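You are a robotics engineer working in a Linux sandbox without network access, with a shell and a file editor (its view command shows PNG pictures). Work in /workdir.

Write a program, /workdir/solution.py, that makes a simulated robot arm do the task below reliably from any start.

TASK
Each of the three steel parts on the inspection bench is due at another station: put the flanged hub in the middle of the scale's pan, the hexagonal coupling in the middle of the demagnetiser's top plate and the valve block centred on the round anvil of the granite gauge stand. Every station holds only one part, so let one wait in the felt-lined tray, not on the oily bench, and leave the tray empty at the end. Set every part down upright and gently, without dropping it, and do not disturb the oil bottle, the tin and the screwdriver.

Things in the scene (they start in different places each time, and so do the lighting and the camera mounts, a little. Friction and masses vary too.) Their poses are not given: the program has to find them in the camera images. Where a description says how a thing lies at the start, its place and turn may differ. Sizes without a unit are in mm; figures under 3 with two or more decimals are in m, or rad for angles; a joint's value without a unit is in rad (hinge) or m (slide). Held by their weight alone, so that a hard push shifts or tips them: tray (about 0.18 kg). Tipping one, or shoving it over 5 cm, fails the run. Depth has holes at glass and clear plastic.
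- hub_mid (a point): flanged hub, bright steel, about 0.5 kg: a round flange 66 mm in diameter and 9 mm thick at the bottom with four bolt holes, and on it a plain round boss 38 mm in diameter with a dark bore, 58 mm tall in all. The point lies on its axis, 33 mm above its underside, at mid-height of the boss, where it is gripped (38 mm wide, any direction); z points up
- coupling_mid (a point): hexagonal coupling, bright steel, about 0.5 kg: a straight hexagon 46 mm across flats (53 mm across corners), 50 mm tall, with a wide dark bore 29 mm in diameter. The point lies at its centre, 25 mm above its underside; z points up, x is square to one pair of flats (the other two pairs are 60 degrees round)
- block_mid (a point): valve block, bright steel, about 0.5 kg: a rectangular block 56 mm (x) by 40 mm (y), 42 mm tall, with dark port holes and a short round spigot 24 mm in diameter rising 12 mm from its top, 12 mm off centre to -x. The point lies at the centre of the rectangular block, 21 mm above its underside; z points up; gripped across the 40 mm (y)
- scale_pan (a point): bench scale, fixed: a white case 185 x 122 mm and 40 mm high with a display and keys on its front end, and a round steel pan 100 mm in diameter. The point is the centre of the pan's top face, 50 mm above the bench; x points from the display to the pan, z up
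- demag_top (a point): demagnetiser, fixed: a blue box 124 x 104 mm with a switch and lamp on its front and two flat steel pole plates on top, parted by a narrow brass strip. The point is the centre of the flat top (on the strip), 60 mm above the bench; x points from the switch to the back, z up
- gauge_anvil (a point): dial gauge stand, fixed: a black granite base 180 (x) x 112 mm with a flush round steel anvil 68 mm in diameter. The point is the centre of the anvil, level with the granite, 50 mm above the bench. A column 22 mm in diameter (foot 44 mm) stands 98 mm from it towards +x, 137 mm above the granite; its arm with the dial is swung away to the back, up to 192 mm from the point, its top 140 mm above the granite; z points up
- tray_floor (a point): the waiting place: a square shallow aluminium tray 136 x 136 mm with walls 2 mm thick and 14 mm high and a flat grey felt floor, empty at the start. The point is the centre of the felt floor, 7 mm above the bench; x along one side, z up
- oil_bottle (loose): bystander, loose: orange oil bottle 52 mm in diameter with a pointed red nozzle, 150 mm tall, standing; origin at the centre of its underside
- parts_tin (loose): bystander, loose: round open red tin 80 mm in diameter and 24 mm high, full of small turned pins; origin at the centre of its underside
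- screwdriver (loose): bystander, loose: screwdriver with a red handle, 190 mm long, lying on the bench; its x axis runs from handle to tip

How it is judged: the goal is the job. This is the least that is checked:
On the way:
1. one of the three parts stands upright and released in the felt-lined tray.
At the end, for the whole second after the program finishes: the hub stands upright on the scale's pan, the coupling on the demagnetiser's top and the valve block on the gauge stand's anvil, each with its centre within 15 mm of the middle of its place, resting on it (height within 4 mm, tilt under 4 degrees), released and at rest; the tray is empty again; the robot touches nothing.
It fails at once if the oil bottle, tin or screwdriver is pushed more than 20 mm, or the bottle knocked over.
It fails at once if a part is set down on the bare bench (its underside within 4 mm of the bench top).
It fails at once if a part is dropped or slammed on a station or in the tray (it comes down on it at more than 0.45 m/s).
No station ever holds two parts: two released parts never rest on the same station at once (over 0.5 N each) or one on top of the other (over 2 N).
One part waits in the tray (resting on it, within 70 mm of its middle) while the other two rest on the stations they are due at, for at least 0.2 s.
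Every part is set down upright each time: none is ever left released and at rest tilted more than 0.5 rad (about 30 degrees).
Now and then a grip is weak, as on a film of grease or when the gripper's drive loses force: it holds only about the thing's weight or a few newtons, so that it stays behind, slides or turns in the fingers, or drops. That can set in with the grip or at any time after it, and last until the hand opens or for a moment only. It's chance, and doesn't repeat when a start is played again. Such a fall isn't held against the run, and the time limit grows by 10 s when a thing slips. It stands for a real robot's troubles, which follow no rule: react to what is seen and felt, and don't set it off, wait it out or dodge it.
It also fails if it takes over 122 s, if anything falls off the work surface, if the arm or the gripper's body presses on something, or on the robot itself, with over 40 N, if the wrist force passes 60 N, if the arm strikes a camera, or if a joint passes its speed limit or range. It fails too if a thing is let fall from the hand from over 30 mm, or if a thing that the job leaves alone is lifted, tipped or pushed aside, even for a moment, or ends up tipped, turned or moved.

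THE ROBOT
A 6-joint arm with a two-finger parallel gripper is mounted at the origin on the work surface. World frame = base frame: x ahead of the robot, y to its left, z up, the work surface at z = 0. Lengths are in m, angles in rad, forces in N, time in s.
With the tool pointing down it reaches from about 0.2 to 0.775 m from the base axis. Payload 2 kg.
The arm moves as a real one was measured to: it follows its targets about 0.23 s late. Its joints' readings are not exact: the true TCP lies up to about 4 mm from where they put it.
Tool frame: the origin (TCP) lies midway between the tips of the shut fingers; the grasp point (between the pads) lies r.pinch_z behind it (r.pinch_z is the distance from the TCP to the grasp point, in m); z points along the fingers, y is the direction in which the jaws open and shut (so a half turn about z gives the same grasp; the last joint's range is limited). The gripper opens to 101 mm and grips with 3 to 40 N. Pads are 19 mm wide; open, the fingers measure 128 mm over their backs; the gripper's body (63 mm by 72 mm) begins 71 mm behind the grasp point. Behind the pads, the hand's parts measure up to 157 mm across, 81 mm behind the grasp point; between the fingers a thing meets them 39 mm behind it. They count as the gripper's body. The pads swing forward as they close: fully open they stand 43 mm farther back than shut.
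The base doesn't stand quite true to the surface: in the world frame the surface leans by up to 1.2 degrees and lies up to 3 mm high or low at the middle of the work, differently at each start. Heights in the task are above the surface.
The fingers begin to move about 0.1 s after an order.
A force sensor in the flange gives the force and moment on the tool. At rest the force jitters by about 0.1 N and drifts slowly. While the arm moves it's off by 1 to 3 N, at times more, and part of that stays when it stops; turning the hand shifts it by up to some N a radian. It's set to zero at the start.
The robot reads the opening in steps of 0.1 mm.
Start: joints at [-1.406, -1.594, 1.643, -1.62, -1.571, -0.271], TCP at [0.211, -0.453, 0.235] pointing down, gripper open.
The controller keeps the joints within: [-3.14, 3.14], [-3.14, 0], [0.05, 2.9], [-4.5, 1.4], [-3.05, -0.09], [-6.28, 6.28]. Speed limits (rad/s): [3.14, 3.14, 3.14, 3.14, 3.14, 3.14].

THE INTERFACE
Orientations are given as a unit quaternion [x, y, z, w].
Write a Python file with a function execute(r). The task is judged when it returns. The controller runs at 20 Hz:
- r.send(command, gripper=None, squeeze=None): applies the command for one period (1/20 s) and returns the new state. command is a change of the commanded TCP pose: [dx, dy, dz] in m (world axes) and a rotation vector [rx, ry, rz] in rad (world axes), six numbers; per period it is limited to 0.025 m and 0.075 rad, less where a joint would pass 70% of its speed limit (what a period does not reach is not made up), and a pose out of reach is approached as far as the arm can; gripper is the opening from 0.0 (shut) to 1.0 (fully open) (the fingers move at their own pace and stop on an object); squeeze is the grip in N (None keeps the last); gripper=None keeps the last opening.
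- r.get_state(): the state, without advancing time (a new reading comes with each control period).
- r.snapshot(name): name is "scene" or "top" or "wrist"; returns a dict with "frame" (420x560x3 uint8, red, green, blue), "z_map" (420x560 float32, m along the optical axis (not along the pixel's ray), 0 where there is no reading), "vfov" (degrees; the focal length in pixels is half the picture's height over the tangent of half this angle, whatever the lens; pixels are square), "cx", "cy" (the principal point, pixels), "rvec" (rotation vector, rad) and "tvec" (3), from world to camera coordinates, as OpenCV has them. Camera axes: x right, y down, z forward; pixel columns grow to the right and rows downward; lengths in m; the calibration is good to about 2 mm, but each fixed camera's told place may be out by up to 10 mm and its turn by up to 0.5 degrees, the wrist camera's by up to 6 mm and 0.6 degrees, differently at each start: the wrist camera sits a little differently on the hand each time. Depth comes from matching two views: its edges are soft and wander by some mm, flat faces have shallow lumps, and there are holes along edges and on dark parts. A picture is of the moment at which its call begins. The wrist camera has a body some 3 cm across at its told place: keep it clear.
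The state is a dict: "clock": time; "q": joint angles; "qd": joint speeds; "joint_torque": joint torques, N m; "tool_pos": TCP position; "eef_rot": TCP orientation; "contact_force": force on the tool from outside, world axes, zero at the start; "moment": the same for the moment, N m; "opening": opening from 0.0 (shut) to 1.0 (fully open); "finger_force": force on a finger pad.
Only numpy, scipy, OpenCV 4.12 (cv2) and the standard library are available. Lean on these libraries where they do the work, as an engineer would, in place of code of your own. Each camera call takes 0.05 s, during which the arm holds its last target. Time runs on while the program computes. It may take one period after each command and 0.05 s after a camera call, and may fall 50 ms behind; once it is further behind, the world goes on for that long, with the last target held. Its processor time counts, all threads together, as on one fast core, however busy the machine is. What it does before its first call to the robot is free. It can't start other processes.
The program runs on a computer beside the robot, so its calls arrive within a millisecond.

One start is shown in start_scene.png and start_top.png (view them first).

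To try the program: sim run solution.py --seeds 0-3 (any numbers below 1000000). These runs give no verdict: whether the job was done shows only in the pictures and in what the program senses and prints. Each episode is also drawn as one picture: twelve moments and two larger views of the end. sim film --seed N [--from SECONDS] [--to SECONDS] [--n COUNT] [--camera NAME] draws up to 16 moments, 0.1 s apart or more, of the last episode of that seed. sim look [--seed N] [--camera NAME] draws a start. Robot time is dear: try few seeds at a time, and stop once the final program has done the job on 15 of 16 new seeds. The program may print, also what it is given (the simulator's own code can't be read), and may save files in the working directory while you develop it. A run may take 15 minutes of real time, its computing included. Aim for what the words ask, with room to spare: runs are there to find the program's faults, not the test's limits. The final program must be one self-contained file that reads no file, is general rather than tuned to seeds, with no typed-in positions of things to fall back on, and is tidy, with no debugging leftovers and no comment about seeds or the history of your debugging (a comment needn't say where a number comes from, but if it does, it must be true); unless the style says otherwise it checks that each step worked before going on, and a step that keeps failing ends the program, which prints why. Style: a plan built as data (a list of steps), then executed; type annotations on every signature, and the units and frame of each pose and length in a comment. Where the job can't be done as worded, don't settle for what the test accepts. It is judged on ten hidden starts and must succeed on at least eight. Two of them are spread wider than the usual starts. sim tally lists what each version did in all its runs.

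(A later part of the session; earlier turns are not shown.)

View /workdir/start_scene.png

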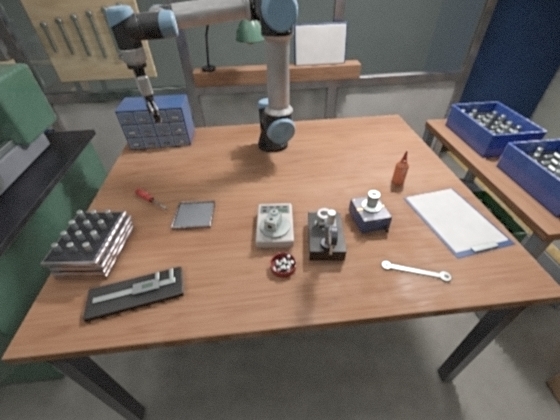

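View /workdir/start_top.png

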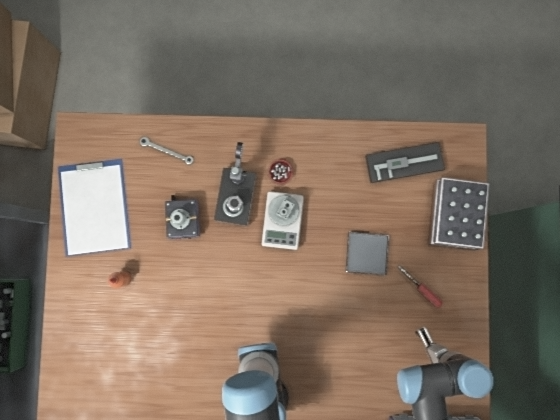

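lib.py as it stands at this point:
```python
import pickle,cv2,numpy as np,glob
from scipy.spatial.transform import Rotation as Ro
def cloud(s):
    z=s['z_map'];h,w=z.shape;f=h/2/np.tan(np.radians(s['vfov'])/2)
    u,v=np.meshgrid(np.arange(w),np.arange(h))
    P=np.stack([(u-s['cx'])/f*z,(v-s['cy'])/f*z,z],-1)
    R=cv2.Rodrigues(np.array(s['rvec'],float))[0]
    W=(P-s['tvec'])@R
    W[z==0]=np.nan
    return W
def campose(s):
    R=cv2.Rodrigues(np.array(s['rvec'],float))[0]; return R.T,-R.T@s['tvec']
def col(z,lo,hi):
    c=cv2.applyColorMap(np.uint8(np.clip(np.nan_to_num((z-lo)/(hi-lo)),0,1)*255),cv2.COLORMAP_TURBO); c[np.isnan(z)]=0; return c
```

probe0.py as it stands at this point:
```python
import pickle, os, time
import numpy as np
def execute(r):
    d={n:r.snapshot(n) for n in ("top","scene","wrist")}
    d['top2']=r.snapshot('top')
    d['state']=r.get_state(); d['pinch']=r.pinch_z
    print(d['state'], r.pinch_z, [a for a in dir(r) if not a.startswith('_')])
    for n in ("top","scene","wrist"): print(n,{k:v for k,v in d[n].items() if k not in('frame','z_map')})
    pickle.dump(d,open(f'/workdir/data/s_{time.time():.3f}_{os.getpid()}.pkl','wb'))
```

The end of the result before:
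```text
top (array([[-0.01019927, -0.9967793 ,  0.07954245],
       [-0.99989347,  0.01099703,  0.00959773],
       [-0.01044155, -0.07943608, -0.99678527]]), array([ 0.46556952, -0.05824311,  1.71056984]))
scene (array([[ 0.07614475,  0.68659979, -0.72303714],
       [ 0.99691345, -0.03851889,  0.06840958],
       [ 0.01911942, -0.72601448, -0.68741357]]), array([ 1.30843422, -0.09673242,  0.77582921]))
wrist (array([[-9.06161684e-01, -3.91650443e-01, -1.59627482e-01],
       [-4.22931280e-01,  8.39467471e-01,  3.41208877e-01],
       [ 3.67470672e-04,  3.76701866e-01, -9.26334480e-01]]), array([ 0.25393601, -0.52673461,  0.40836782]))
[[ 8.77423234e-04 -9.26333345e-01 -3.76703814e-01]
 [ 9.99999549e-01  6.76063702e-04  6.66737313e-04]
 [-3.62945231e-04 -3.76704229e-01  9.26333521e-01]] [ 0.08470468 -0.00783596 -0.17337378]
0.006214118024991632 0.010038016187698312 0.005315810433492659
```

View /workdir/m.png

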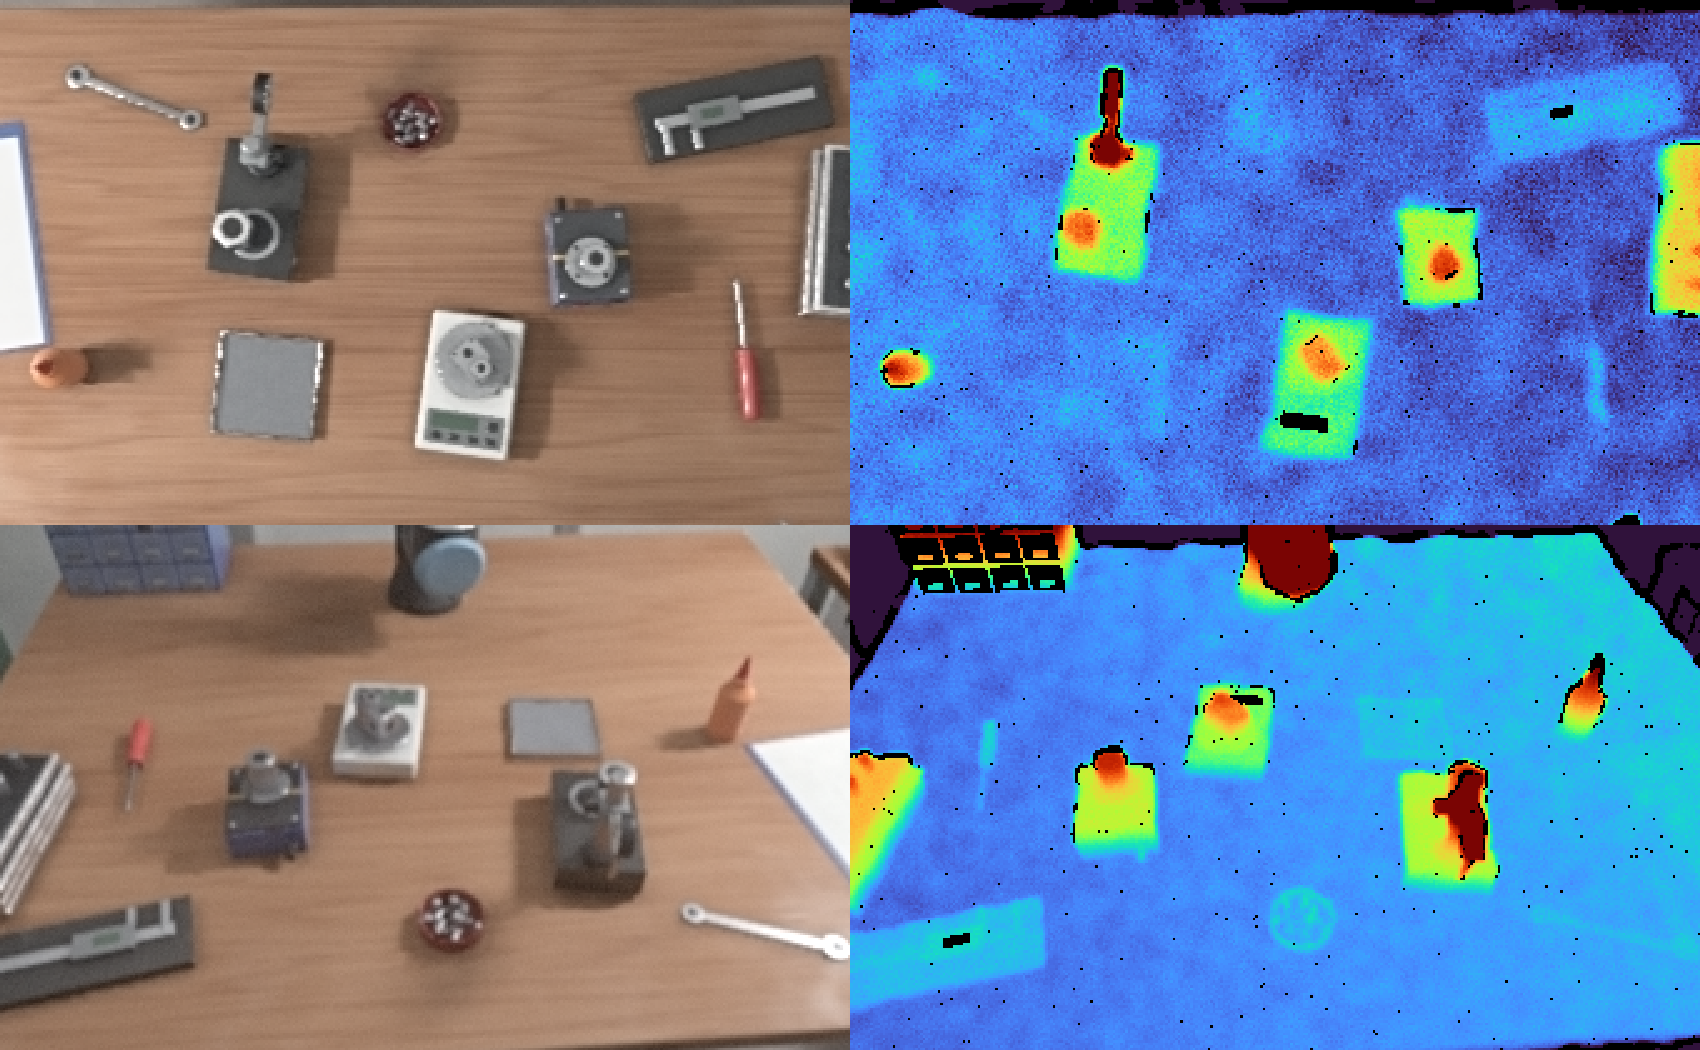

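```bash
cd /workdir; python3 -c "
from lib import *
d=pickle.load(open(glob.glob('data/s_*')[0],'rb'))
W=cloud(d['top'])
for u,v in [(245,235),(590,258),(475,360),(270,385)]:
  u=int(u/2.5+110);v=int(v/2.5+110);print(np.nanmedian(W[v-2:v+3,u-2:u+3].reshape(-1,3),0))
"
```

```text
[0.62858606 0.1969867  0.08735174]
[ 0.59258469 -0.24754766  0.11264659]
[ 0.4636619  -0.09964553  0.10080799]
[0.43263498 0.17559124 0.00760164]
```

```bash
cd /workdir; cat > probe1.py <<'E'
import pickle, numpy as np
from scipy.spatial.transform import Rotation as Ro
def execute(r):
    s=r.get_state(); cmd=[s['tool_pos'].copy(), np.radians(-65.03)]
    log=[]; shots=[]
    def send(c,**k):
        s=r.send(c,**k); log.append((s,cmd[0].copy(),cmd[1])); return s
    def go(p,yaw,settle=12):
        p=np.array(p);p0,y0=cmd[0].copy(),cmd[1]; yaw=np.radians(yaw)
        n=int(max(np.linalg.norm(p-p0)/.02,abs(yaw-y0)/.07)*1.875)+4
        for i in range(1,n+1):
            t=i/n;u=t**3*(10-15*t+6*t*t)
            pn=p0+(p-p0)*u;yn=y0+(yaw-y0)*u
            c=[*(pn-cmd[0]),0,0,yn-cmd[1]];cmd[0]=pn;cmd[1]=yn;send(c)
        for i in range(settle): send([0]*6)
    def shot(): shots.append((r.snapshot('wrist'),r.get_state()))
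    go([.46,-.1,.235],0);shot()
    go([.46,-.1,.16],0);shot()
    go([.46,-.1,.16],-180);shot();shot()
    go([.46,-.1,.235],-180);shot()
    go([.59,-.247,.235],-180);shot()
    go([.59,-.247,.16],-180);shot()
    go([.59,-.247,.235],-180,0)
    go([.62,.19,.235],-180);shot()
    go([.62,.19,.16],-180);shot()
    go([.43,.175,.16],-180);shot()
    for g in (.6,.4,0):
        for i in range(20): send([0]*6,gripper=g)
        shot()
    pickle.dump((shots,log),open('/workdir/data/p1.pkl','wb'))
E
sim run probe1.py --seeds 0; python3 -c "
from lib import *
S,L=pickle.load(open('data/p1.pkl','rb'))
T=[np.hstack([s['frame'][...,::-1],col(cloud(s)[...,2],-.01,.13)]) for s,_ in S]
k=[0,1,2,4,5,6]
cv2.imwrite('m.png',np.vstack([np.hstack([T[a],T[b]]) for a,b in [(0,1),(4,2),(5,6)]]))
cv2.imwrite('m2.png',np.vstack([np.hstack([T[a],T[b]]) for a,b in [(7,8),(9,10),(11,12)]]))
"
```

View /workdir/m.png

View /workdir/m2.png

```text
seed 0: ran (24.1 s)
  peaks (forces smoothed over 0.04 s; joint_speed as a share of its limit): {'wrist_N': 0.95, 'joint_speed': 0.42}
seed 0 drawn, picture: /workdir/pics/film_2_0.png
1 run
```

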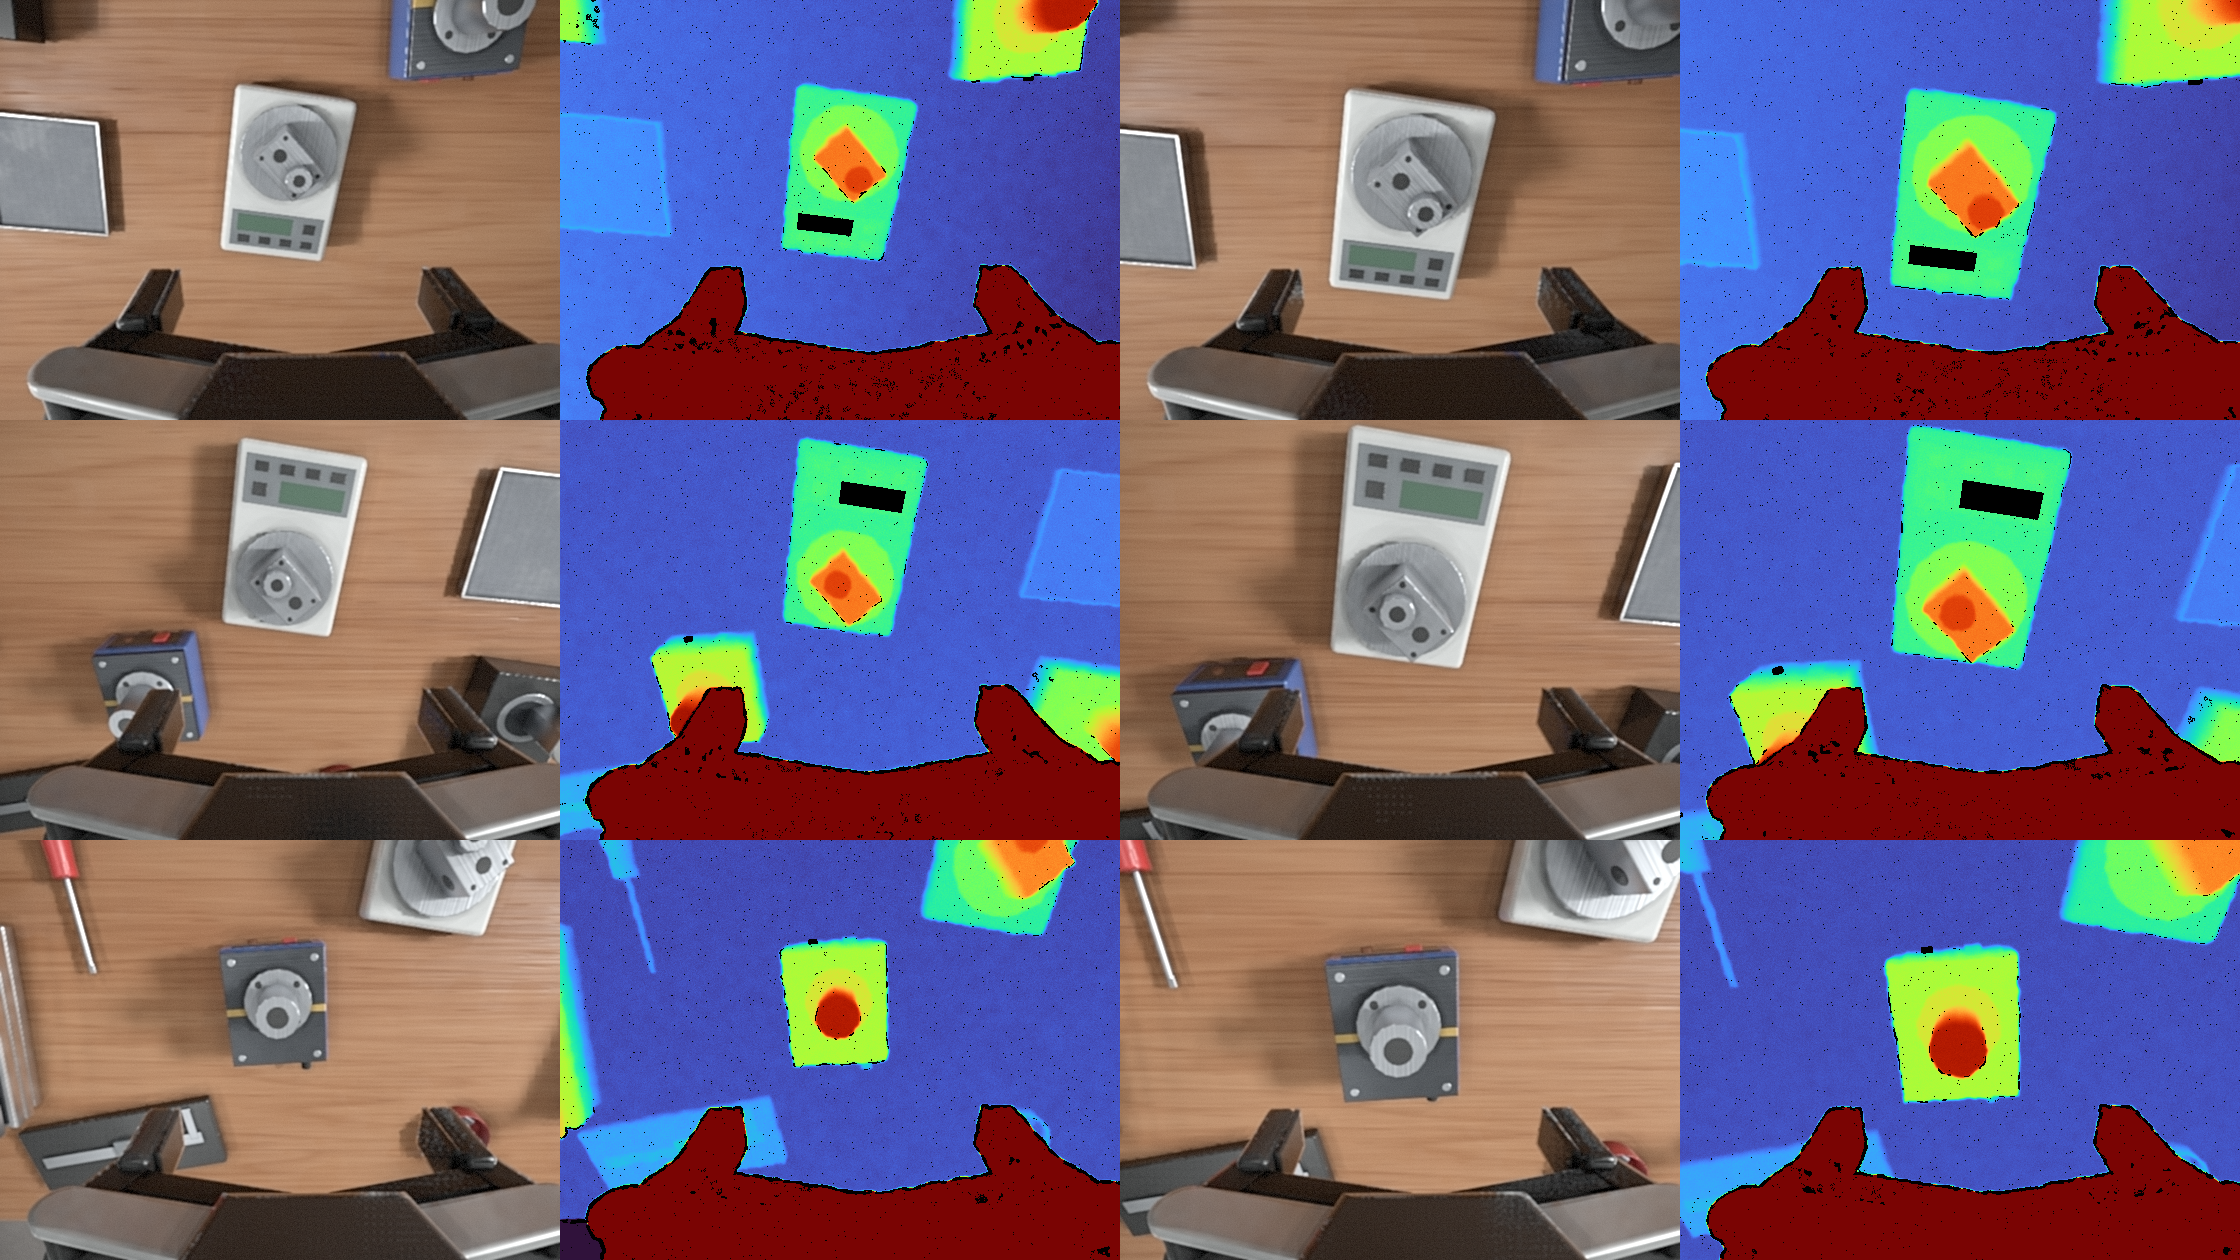

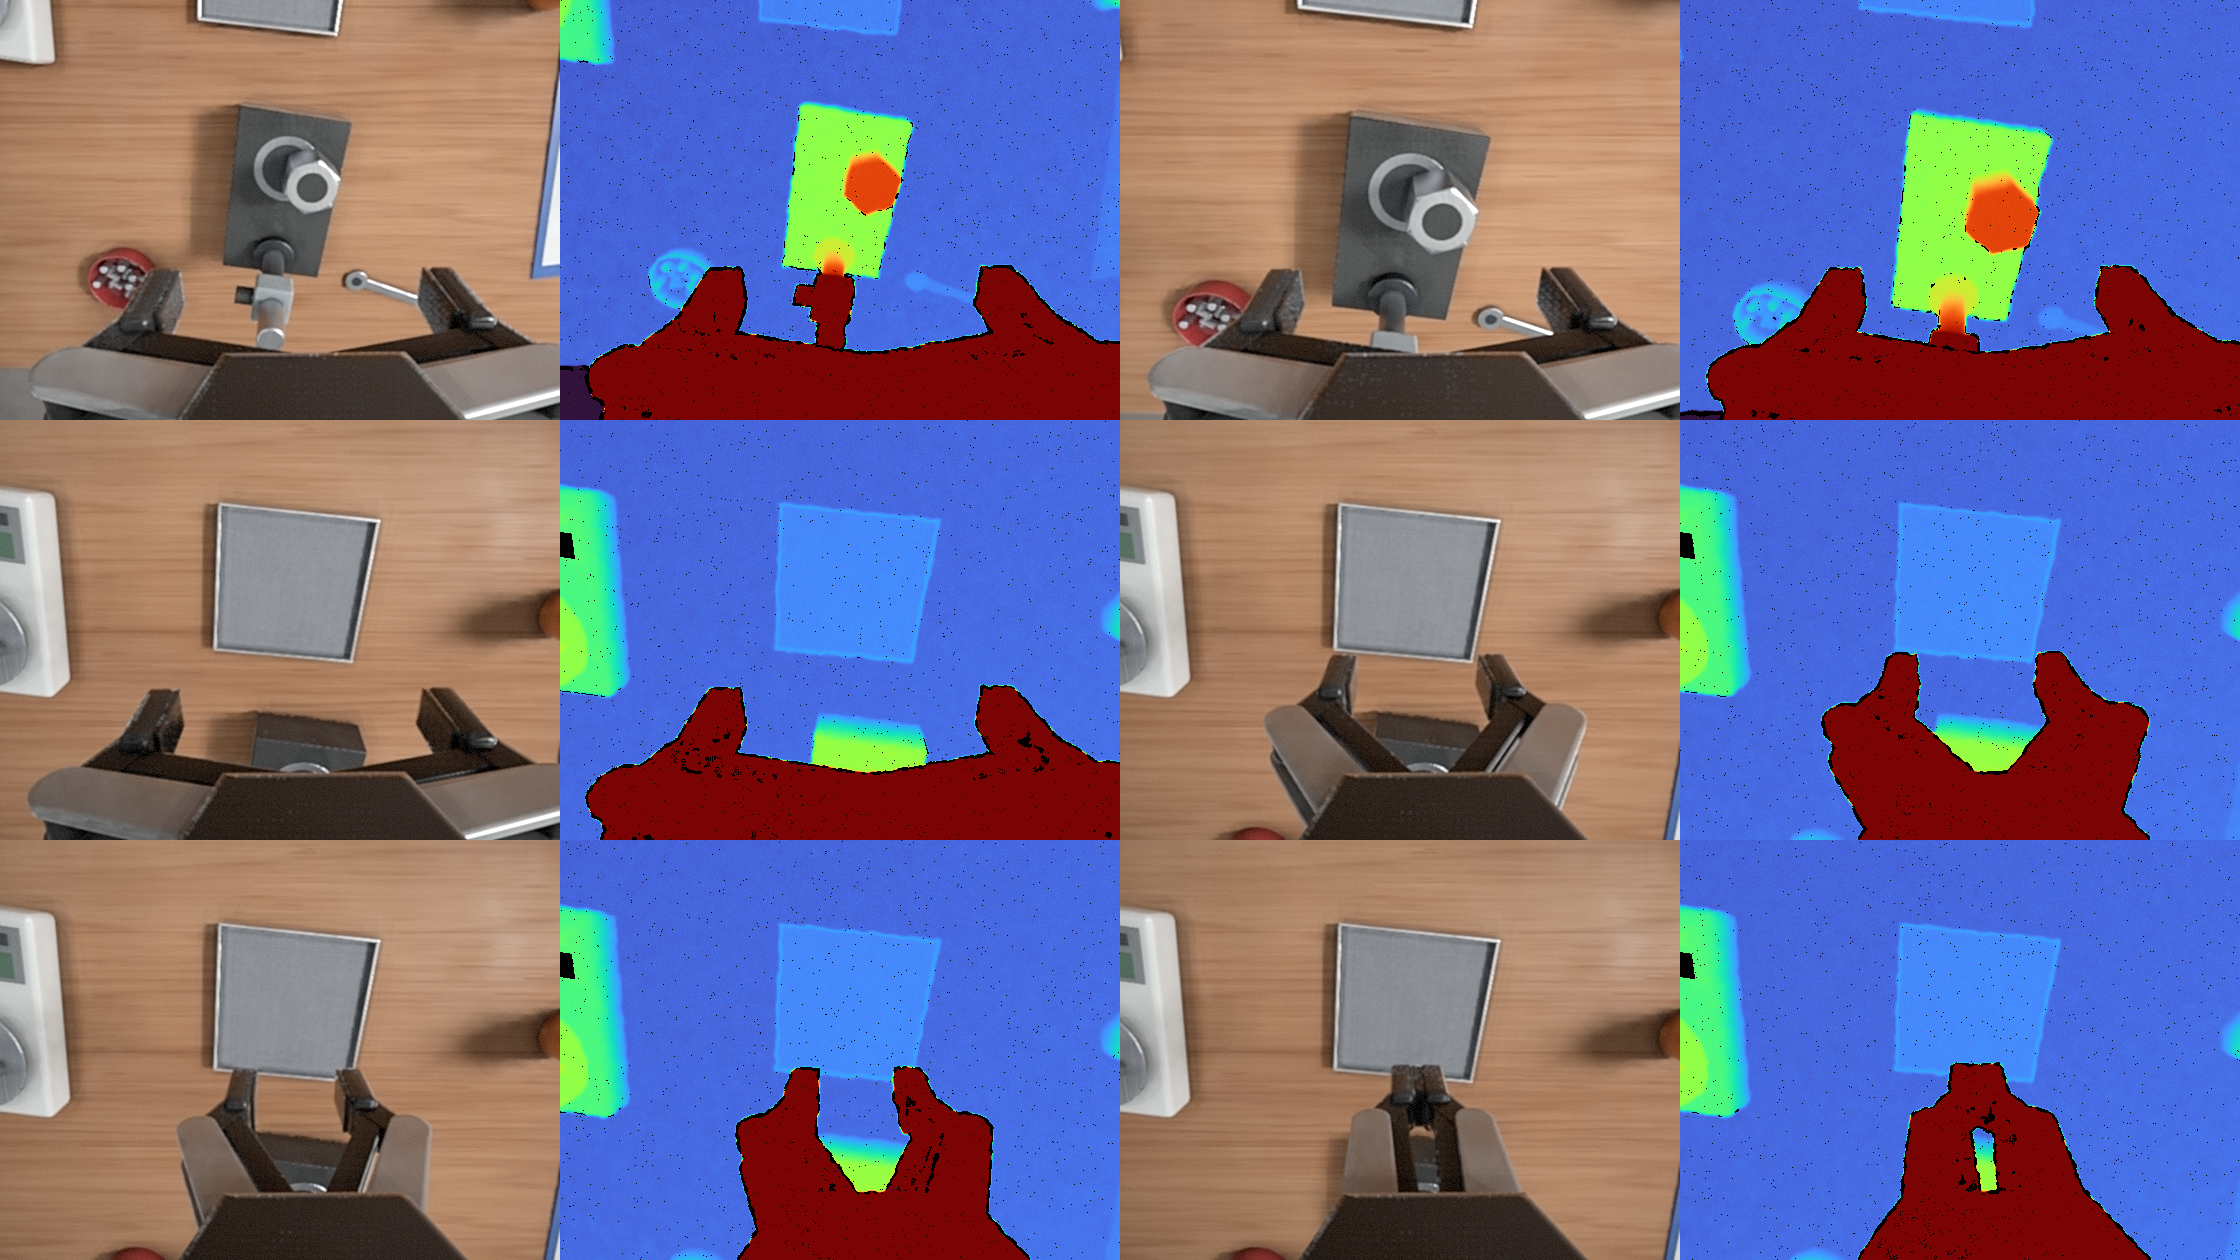

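```bash
cd /workdir; cat > an1.py <<'E'
from lib import *
np.set_printoptions(precision=4,suppress=True,linewidth=200)
S,L=pickle.load(open('data/p1.pkl','rb'))
def plane(W):
    P=W[::4,::4].reshape(-1,3);P=P[np.abs(P[:,2])<.02]
    for t in (.02,.005,.002,.002):
        A=np.c_[P[:,:2]-[.5,0],np.ones(len(P))];c=np.linalg.lstsq(A,P[:,2],rcond=None)[0];r=A@c-P[:,2];P=P[abs(r)<t]
    return c,r.std()
for i,(s,st) in enumerate(S):
    W=cloud(s);c,sd=plane(W);h=W[...,2]-((W[...,0]-.5)*c[0]+W[...,1]*c[1]+c[2])
    Rt=Ro.from_quat(st['eef_rot']).as_matrix();R,p=campose(s)
    near=np.linalg.norm(W[...,:2]-st['tool_pos'][:2],axis=-1)<.06
    m=near&(h>.085)&(h<.125)
    out=''
    if m.sum()>200:
        r=cv2.minAreaRect(np.float32(W[m][:,:2]*1000)); out=(np.round(r[0],1),np.round(r[1],1),round(r[2],1),np.percentile(h[m],[25,50,90]))
    print(i,st['tool_pos'],c,round(sd,4),Rt.T@(p-st['tool_pos']),out)
ims=[]
for i in (9,10,11,12):
    s,st=S[i];W=cloud(s).reshape(-1,3);Rt=Ro.from_quat(st['eef_rot']).as_matrix();T=(W-st['tool_pos'])@Rt
    T=T[(T[:,2]<.02)]
    im=np.zeros((500,900,3),np.uint8)
    for (a,off) in ((1,350),(0,760)):
        u=(T[:,a]*4000+off).astype(int);v=(T[:,2]*4000+440).astype(int);k=(u>=0)&(u<900)&(v>=0)&(v<500);im[v[k],u[k]]=255
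        cv2.line(im,(off,0),(off,499),(0,0,255))
    cv2.line(im,(0,440),(899,440),(0,0,255));ims.append(im);print(st['opening'],T[:,2].max())
cv2.imwrite('m.png',np.vstack([np.hstack(ims[:2]),np.hstack(ims[2:])]))
for s,c,y in L[::3][:45]: print(round(s['clock'],2),(s['tool_pos']-c)*1000,s['contact_force'],s['moment'])
print([round(s['opening'],3) for s,_,_ in L[-60:]])
print([round(s['finger_force'],1) for s,_,_ in L[-20:]])
print(np.array([st['q'] for _,st in S]));print(np.array([st['contact_force'] for _,st in S]))
E
python3 an1.py
```

View /workdir/m.png

View /workdir/pics/film_2_0.png

```text
0 [ 0.46  -0.1    0.235] [0.0001 0.0182 0.006 ] 0.0008 [ 0.0847 -0.0078 -0.1734] (array([ 458. , -101.8]), array([58.3, 41.5]), 41.2, array([0.0918, 0.0926, 0.1041]))
1 [ 0.46   -0.1     0.1601] [-0.      0.0181  0.0061] 0.0007 [ 0.0847 -0.0078 -0.1734] (array([ 457.5, -102.7]), array([58.5, 41.8]), 40.4, array([0.0918, 0.0925, 0.1043]))
2 [ 0.46 -0.1   0.16] [0.004  0.0014 0.0045] 0.0007 [ 0.0847 -0.0078 -0.1734] (array([ 466.5, -101. ]), array([58.6, 41.8]), 40.2, array([0.0918, 0.0926, 0.1044]))
3 [ 0.46 -0.1   0.16] [0.0038 0.0013 0.0045] 0.0007 [ 0.0847 -0.0078 -0.1734] (array([ 466.6, -101.1]), array([58.6, 41.5]), 40.9, array([0.0919, 0.0927, 0.1044]))
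4 [ 0.46   -0.1     0.2349] [0.0037 0.0015 0.0045] 0.0008 [ 0.0847 -0.0078 -0.1733] (array([ 466.4, -101.4]), array([58.8, 40.6]), 39.6, array([0.0917, 0.0925, 0.104 ]))
5 [ 0.5899 -0.2469  0.235 ] [0.004  0.0007 0.0016] 0.0008 [ 0.0847 -0.0078 -0.1734] (array([ 600.1, -257.2]), array([47.8, 42.9]), 23.5, array([0.1148, 0.1179, 0.1192]))
6 [ 0.59   -0.247   0.1601] [0.0039 0.0007 0.0017] 0.0007 [ 0.0847 -0.0078 -0.1734] (array([ 601.4, -254.8]), array([45.1, 51.2]), 65.8, array([0.1151, 0.118 , 0.1191]))
7 [0.62  0.19  0.235] [0.0046 0.003  0.0054] 0.0008 [ 0.0847 -0.0079 -0.1734] (array([640. , 212.7]), array([49.1, 55.1]), 77.3, array([0.0996, 0.1004, 0.1015]))
8 [0.62   0.19   0.1601] [0.0046 0.0031 0.0055] 0.0007 [ 0.0847 -0.0078 -0.1734] (array([639.9, 213.1]), array([50.7, 57.4]), 84.1, array([0.0996, 0.1004, 0.1013]))
9 [0.4301 0.175  0.16  ] [0.0041 0.0029 0.0071] 0.0007 [ 0.0847 -0.0078 -0.1734] 
10 [0.43  0.175 0.16 ] [0.0042 0.003  0.0071] 0.0007 [ 0.0847 -0.0078 -0.1734] 
11 [0.43  0.175 0.16 ] [0.0042 0.003  0.0071] 0.0007 [ 0.0847 -0.0078 -0.1734] 
12 [0.43  0.175 0.16 ] [0.0041 0.003  0.0071] 0.0007 [ 0.0847 -0.0078 -0.1734] 
1.0003174603174603 0.019223230559688644
0.599375 0.01984270038909554
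0.39958333333333335 0.019929497964627244
-0.0 0.01982425244367218
0.05 [-0.0282 -0.0401 -0.    ] [-0.071  -0.0248  0.0102] [-0.0014  0.0019 -0.0041]
0.2 [-1.5235 -2.1725 -0.0077] [-0.5478  0.0479 -0.2536] [-0.0225  0.0073 -0.0155]
0.35 [-6.4575 -9.1586 -0.029 ] [-0.3782  0.5776  0.5177] [-0.0464  0.0336  0.006 ]
0.5 [-14.2124 -20.1962  -0.086 ] [-0.7411 -0.5078  0.2767] [-0.0709  0.0475  0.0033]
0.65 [-23.1566 -33.2082  -0.0229] [-1.4032  0.8692  0.1796] [-0.0589  0.0754 -0.0048]
0.8 [-31.6529 -45.9482   0.0562] [-2.2239 -0.1238 -0.903 ] [-0.0868  0.0791  0.0075]
0.95 [-38.392  -56.504    0.1379] [-2.6977 -1.8923 -1.2009] [-0.053   0.0971  0.0095]
1.1 [-42.552  -63.5107   0.1588] [-2.1406 -0.4625 -0.6076] [-0.0257  0.102   0.0055]
1.25 [-43.7489 -66.1089   0.1263] [-3.4669 -0.2466 -0.0183] [-0.0306  0.1061  0.0187]
1.4 [-41.9216 -63.9732   0.1062] [-3.3513  1.9034 -0.9863] [-0.0054  0.1182  0.0165]
1.55 [-37.3439 -57.1874   0.0526] [-4.1879  0.5013  0.3735] [-0.0026  0.102   0.0317]
1.7 [-30.4228 -46.5892   0.0991] [-4.3089 -0.8878 -0.3021] [-0.0015  0.1265  0.0247]
1.85 [-21.979  -33.5462   0.0983] [-3.6023 -1.4626 -0.795 ] [0.0149 0.1126 0.0334]
2.0 [-13.2559 -20.1383   0.0698] [-4.8041 -1.7881  0.2075] [0.0129 0.1305 0.0376]
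2.15 [-5.9337 -8.9954  0.0247] [-5.5851 -1.0007 -0.8063] [-0.0092  0.1324  0.0426]
2.3 [-1.9128 -2.8821  0.0111] [-5.5803 -1.2184  0.2342] [-0.0193  0.1664  0.0505]
2.45 [-0.5496 -0.8229 -0.0073] [-5.543  -1.7349 -0.422 ] [-0.067   0.1739  0.0457]
2.6 [-0.1529 -0.2242 -0.0038] [-5.3928 -2.2552 -0.1179] [-0.0748  0.1775  0.0414]
2.75 [-0.0384 -0.0586 -0.    ] [-5.5413 -2.1896 -0.3596] [-0.0778  0.1727  0.0387]
2.95 [-0.0052 -0.0088  3.3381] [-5.2888 -2.2204 -0.2886] [-0.0656  0.1775  0.048 ]
3.1 [ 0.1756 -0.0959 27.5671] [-4.5832 -1.1538  1.2657] [-0.0527  0.1708  0.0485]
3.25 [ 0.5569 -0.2993 43.1337] [-4.975  -2.4099  1.3643] [-0.0587  0.1757  0.0356]
3.4 [ 0.5309 -0.2912 25.1324] [-5.9285 -2.6769  0.2434] [-0.0556  0.189   0.0561]
3.55 [ 0.1402 -0.0826  8.1916] [-4.8412 -2.5585 -1.0569] [-0.0663  0.1753  0.0455]
3.7 [ 0.072  -0.0389  2.4117] [-5.3207 -2.0723  0.0147] [-0.0589  0.1815  0.0463]
3.85 [ 0.0081 -0.0038  0.6544] [-5.1771 -2.0539  0.1543] [-0.0599  0.1798  0.0298]
4.0 [ 0.0027 -0.0009  0.1753] [-5.6562 -1.7336  0.0035] [-0.0617  0.186   0.0451]
4.2 [-0.0004  0.0008  0.0287] [-5.3273 -1.8238  0.3215] [-0.0487  0.1752  0.0518]
4.35 [ 0.0027 -0.0008  0.0074] [-5.2798 -2.1111  0.2047] [-0.0626  0.1956  0.043 ]
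4.5 [ 0.0017 -0.0003  0.0029] [-5.0212 -1.8861  0.1783] [-0.0639  0.1753  0.0532]
4.65 [ 0.0052 -0.0022  0.0041] [-4.9631 -1.7408  0.0369] [-0.0605  0.1767  0.0415]
4.8 [ 0.0007  0.0002 -0.0017] [-5.2069 -1.8414 -0.2223] [-0.0491  0.1748  0.0431]
4.95 [ 0.0007  0.0002 -0.0017] [-4.6164 -1.2645  0.0155] [-0.0635  0.169   0.0414]
5.1 [ 0.0007  0.0002 -0.0017] [-5.454  -1.2669 -0.5282] [-0.0464  0.159   0.033 ]
5.25 [-0.0012 -0.0033 -0.0017] [-4.4437 -2.5509  0.5488] [-0.0341  0.1434  0.029 ]
5.4 [ 0.0019  0.0058 -0.0017] [-4.5353  0.033  -0.9328] [-0.0336  0.1184  0.0223]
5.55 [ 0.0052 -0.0022  0.0041] [-3.3293 -0.0145  1.541 ] [-0.0047  0.0917  0.0173]
5.7 [ 0.0052 -0.0022 -0.0013] [-2.7298 -0.4245  0.7634] [-0.0043  0.0846  0.0235]
5.85 [ 0.0017 -0.0003  0.0029] [-1.526  -0.274  -0.0444] [0.015  0.0536 0.0114]
6.0 [ 0.0017 -0.0003 -0.0025] [0.2984 1.0164 1.1093] [0.0242 0.0243 0.0152]
6.15 [ 0.0052 -0.0022  0.0041] [-0.2857  0.3406  0.8989] [ 0.0167 -0.0076  0.0003]
6.3 [ 0.0017 -0.0003  0.0029] [-0.2353 -1.3397  0.4272] [ 0.0003 -0.0278 -0.0021]
6.45 [ 0.0017 -0.0003 -0.0025] [ 1.6803 -0.2235 -0.0898] [-0.024  -0.0696  0.0012]
6.6 [ 0.0017 -0.0003 -0.0025] [ 2.1055 -2.0802 -0.0319] [-0.0529 -0.0886 -0.0023]
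6.75 [ 0.0017 -0.0003 -0.0025] [ 3.3389 -2.443   0.5716] [-0.0699 -0.1071  0.0007]
[1.0, 1.0, 0.974, 0.938, 0.894, 0.841, 0.78, 0.712, 0.637, 0.601, 0.599, 0.599, 0.599, 0.599, 0.599, 0.599, 0.599, 0.599, 0.599, 0.599, 0.599, 0.599, 0.55, 0.488, 0.424, 0.401, 0.4, 0.4, 0.4, 0.4, 0.4, 0.4, 0.4, 0.4, 0.4, 0.4, 0.4, 0.4, 0.4, 0.4, 0.4, 0.4, 0.349, 0.287, 0.224, 0.162, 0.098, 0.035, 0.001, 0.0, -0.0, -0.0, -0.0, -0.0, -0.0, -0.0, -0.0, -0.0, -0.0, -0.0]
[0.0, 0.0, 0.0, 0.0, 0.0, 0.0, 0.0, 0.0, 0.0, 0.0, 0.0, 0.0, 0.0, 0.0, 0.0, 0.0, 0.0, 0.0, 0.0, 0.0]
[[-0.5028 -1.6659  1.7107 -1.6157 -1.5708 -0.5027]
 [-0.5027 -1.6401  1.8806 -1.8113 -1.5708 -0.5027]
 [-0.5027 -1.6401  1.8809 -1.8116 -1.5708  2.6389]
 [-0.5027 -1.6401  1.8809 -1.8116 -1.5708  2.6389]
 [-0.5027 -1.6658  1.711  -1.616  -1.5708  2.6389]
 [-0.6075 -1.2516  1.2466 -1.5658 -1.5708  2.5341]
 [-0.6075 -1.2354  1.4168 -1.7522 -1.5708  2.5341]
 [ 0.0892 -1.2289  1.2159 -1.5578 -1.5708  3.2308]
 [ 0.0892 -1.2142  1.3877 -1.7442 -1.5708  3.2308]
 [ 0.0937 -1.6562  1.8956 -1.8102 -1.5708  3.2353]
 [ 0.0937 -1.6564  1.8958 -1.8102 -1.5708  3.2353]
 [ 0.0937 -1.6564  1.8958 -1.8102 -1.5708  3.2353]
 [ 0.0937 -1.6564  1.8958 -1.8102 -1.5708  3.2353]]
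[[-5.4677 -2.4183 -0.369 ]
 [-5.3044 -2.0184 -0.016 ]
 [ 3.0666 -7.6857  0.3243]
 [ 3.1012 -8.0651  0.2781]
 [ 3.286  -8.1004 -0.4561]
 [ 3.1432 -7.9001 -0.485 ]
 [ 3.23   -8.2786 -0.2048]
 [ 2.8806 -7.8913 -0.0723]
 [ 2.8526 -7.4455  0.0937]
 [ 3.5057 -7.7028  0.0096]
 [ 3.5398 -7.6258 -0.0552]
 [ 3.4171 -7.2697 -0.1733]
 [ 3.5207 -7.5785 -0.0429]]
```

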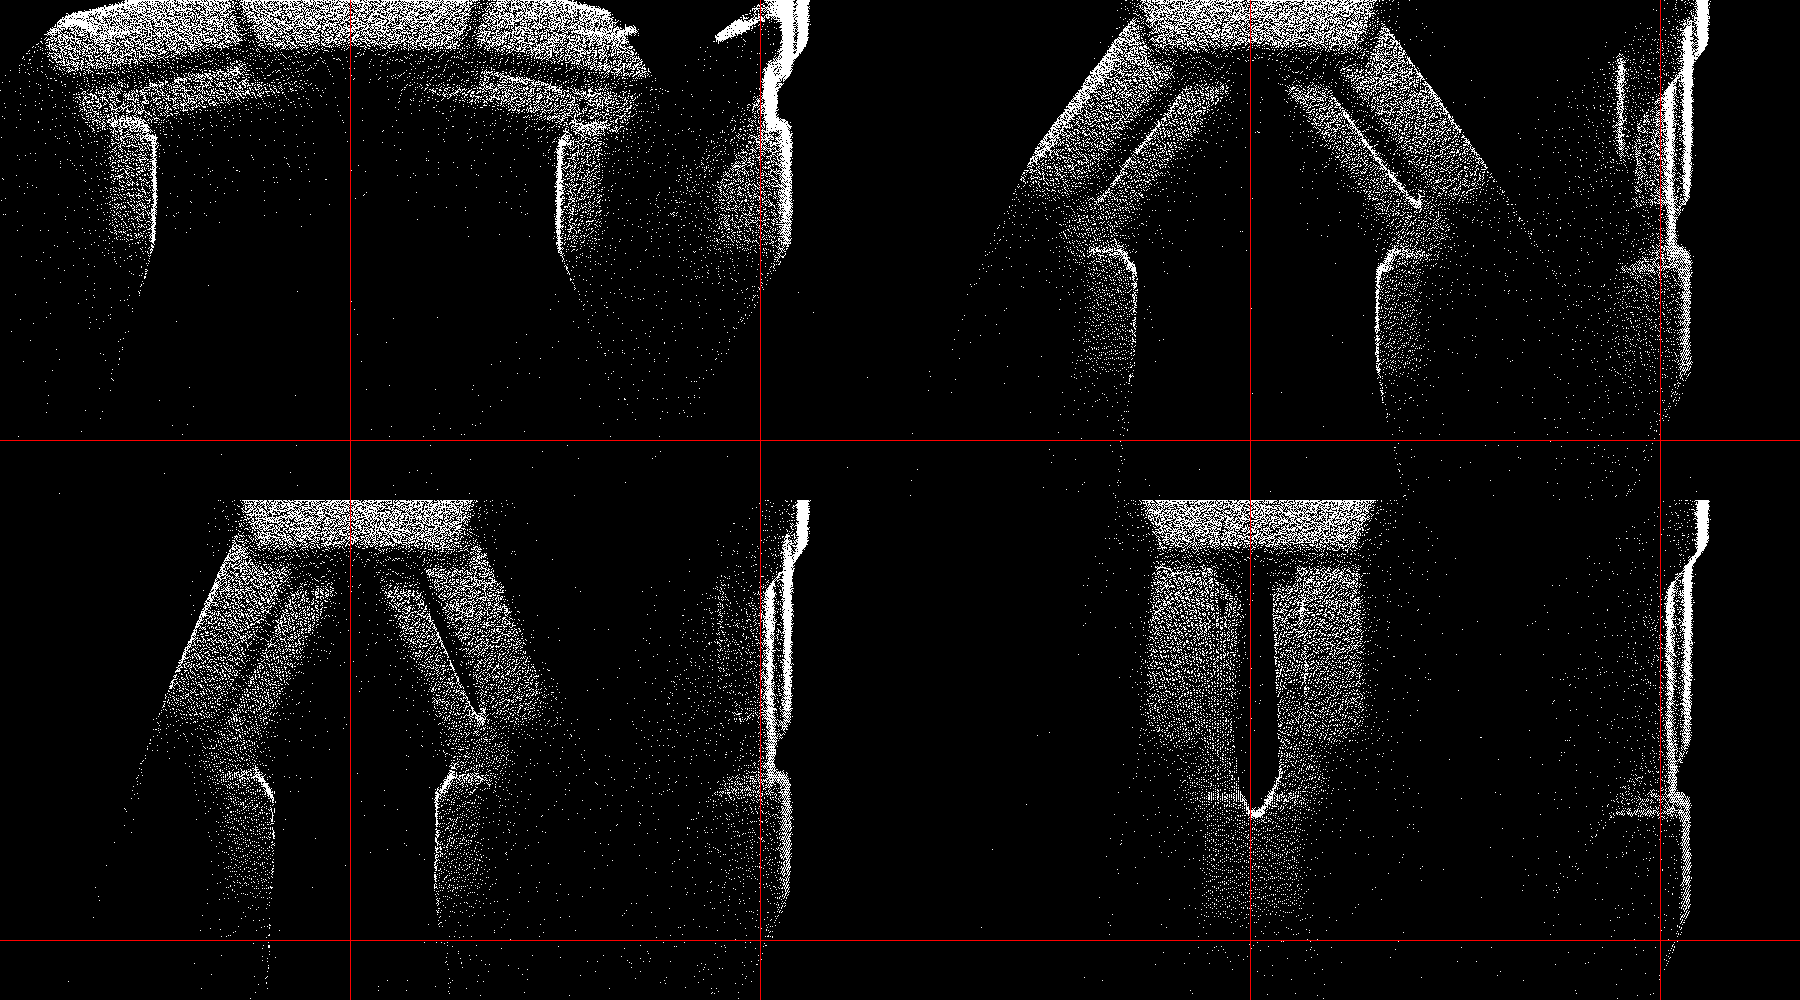

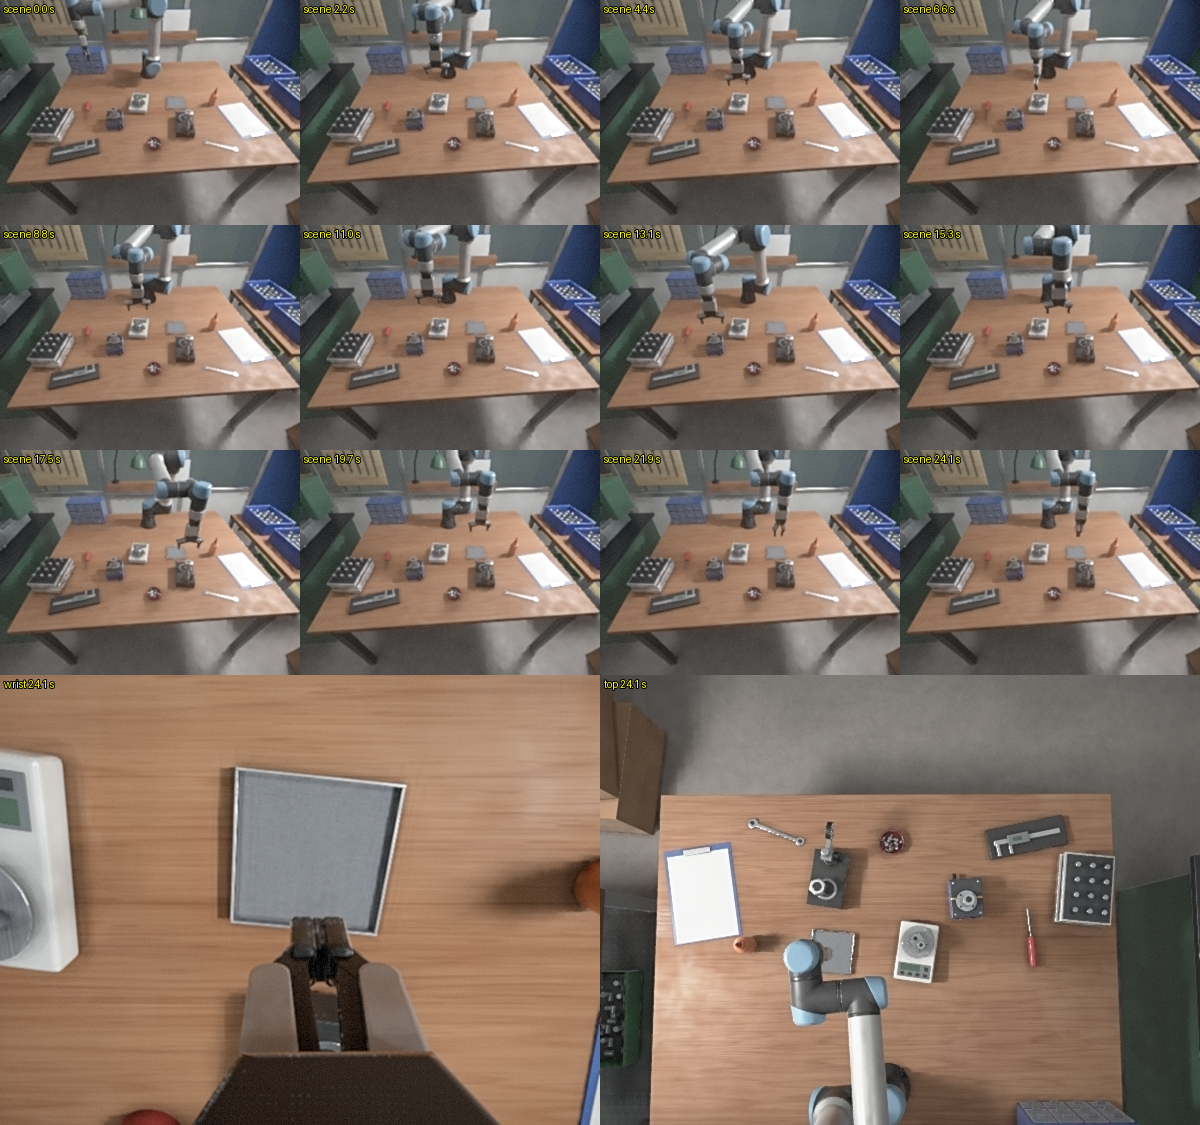

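```bash
cd /workdir; cat > probe0.py <<'E'
import pickle, os, time
def execute(r):
    d={'tops':[r.snapshot('top') for i in range(3)],'state':r.get_state()}
    pickle.dump(d,open(f'/workdir/data/t_{time.time():.3f}_{os.getpid()}.pkl','wb'))
E
sim run probe0.py --seeds 1-8 | tail -3
cat > an2.py <<'E'
from lib import *
S,L=pickle.load(open('data/p1.pkl','rb'))
ims=[]
for i,H in ((4,.045),(5,.06),(7,.05)):
    s,st=S[i];W=cloud(s)
    P=W[::4,::4].reshape(-1,3);P=P[np.abs(P[:,2])<.02]
    for t in (.02,.005,.002,.002):
        A=np.c_[P[:,:2],np.ones(len(P))];c=np.linalg.lstsq(A,P[:,2],rcond=None)[0];r=A@c-P[:,2];P=P[abs(r)<t]
    h=W[...,2]-(W[...,0]*c[0]+W[...,1]*c[1]+c[2])
    for lev in ([.04,.05] if i==4 else [H]):
        m=cv2.morphologyEx(np.uint8(abs(h-lev)<.003),cv2.MORPH_OPEN,np.ones((3,3)))
        n,l,stt,_=cv2.connectedComponentsWithStats(m)
        near=np.linalg.norm(W[...,:2]-st['tool_pos'][:2],axis=-1)<.06
        k=np.bincount(l[near&(l>0)]).argmax();Q=np.float32(W[l==k][:,:2]*1000);r=cv2.minAreaRect(Q);print(i,lev,r,cv2.minEnclosingCircle(Q),np.median(h[l==k]))
        if lev==.04 or i>4: R=r
    a=np.radians(R[2]+(90 if R[1][0]<R[1][1] else 0));ex=np.array([np.cos(a),np.sin(a)]);ex*=np.sign(ex[0]);ey=np.array([-ex[1],ex[0]])
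    u,v=np.meshgrid(np.arange(-300,300)/3,np.arange(-330,330)/3)
    xy=(np.array(R[0])+(-v)[...,None]*ex+(-u)[...,None]*ey)/1000
    z=xy@c[:2]+c[2]+(.05 if i!=5 else .06);f=210/np.tan(np.radians(s['vfov'])/2)
    C=np.dstack([xy,z])@cv2.Rodrigues(s['rvec'])[0].T+s['tvec']
    im=cv2.remap(s['frame'][...,::-1].copy(),np.float32(C[...,0]/C[...,2]*f+s['cx']),np.float32(C[...,1]/C[...,2]*f+s['cy']),cv2.INTER_CUBIC)
    cv2.line(im,(300,0),(300,660),(0,0,255));cv2.line(im,(0,330),(600,330),(0,0,255))
    if i==7: cv2.circle(im,(300,330+3*30),102,(0,255,0))
    ims.append(im)
cv2.imwrite('m.png',np.hstack(ims))
E
python3 an2.py
```

View /workdir/m.png

```text
seed 8: ran (1.45 s)
  peaks (forces smoothed over 0.04 s; joint_speed as a share of its limit): {'wrist_N': 0.02, 'joint_speed': 0.0}
8 run
4 0.04 ((434.6137390136719, -97.71292877197266), (119.01962280273438, 181.4698944091797), 81.82221221923828) ((433.9206237792969, -96.91213989257812), 105.38324737548828) 0.04035704790463113
4 0.05 ((465.60693359375, -102.25477600097656), (97.34032440185547, 98.00743103027344), 4.1937384605407715) ((466.9153747558594, -102.36312103271484), 50.887752532958984) 0.050018541754082914
5 0.06 ((603.7117309570312, -257.5463562011719), (120.33734130859375, 99.88839721679688), 3.7344322204589844) ((603.4000244140625, -256.9500732421875), 75.79580688476562) 0.06012367798784297
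7 0.05 ((668.656494140625, 185.52210998535156), (110.19210815429688, 180.50314331054688), 81.19900512695312) ((668.863525390625, 186.0163116455078), 103.43187713623047) 0.05003100207846693
```

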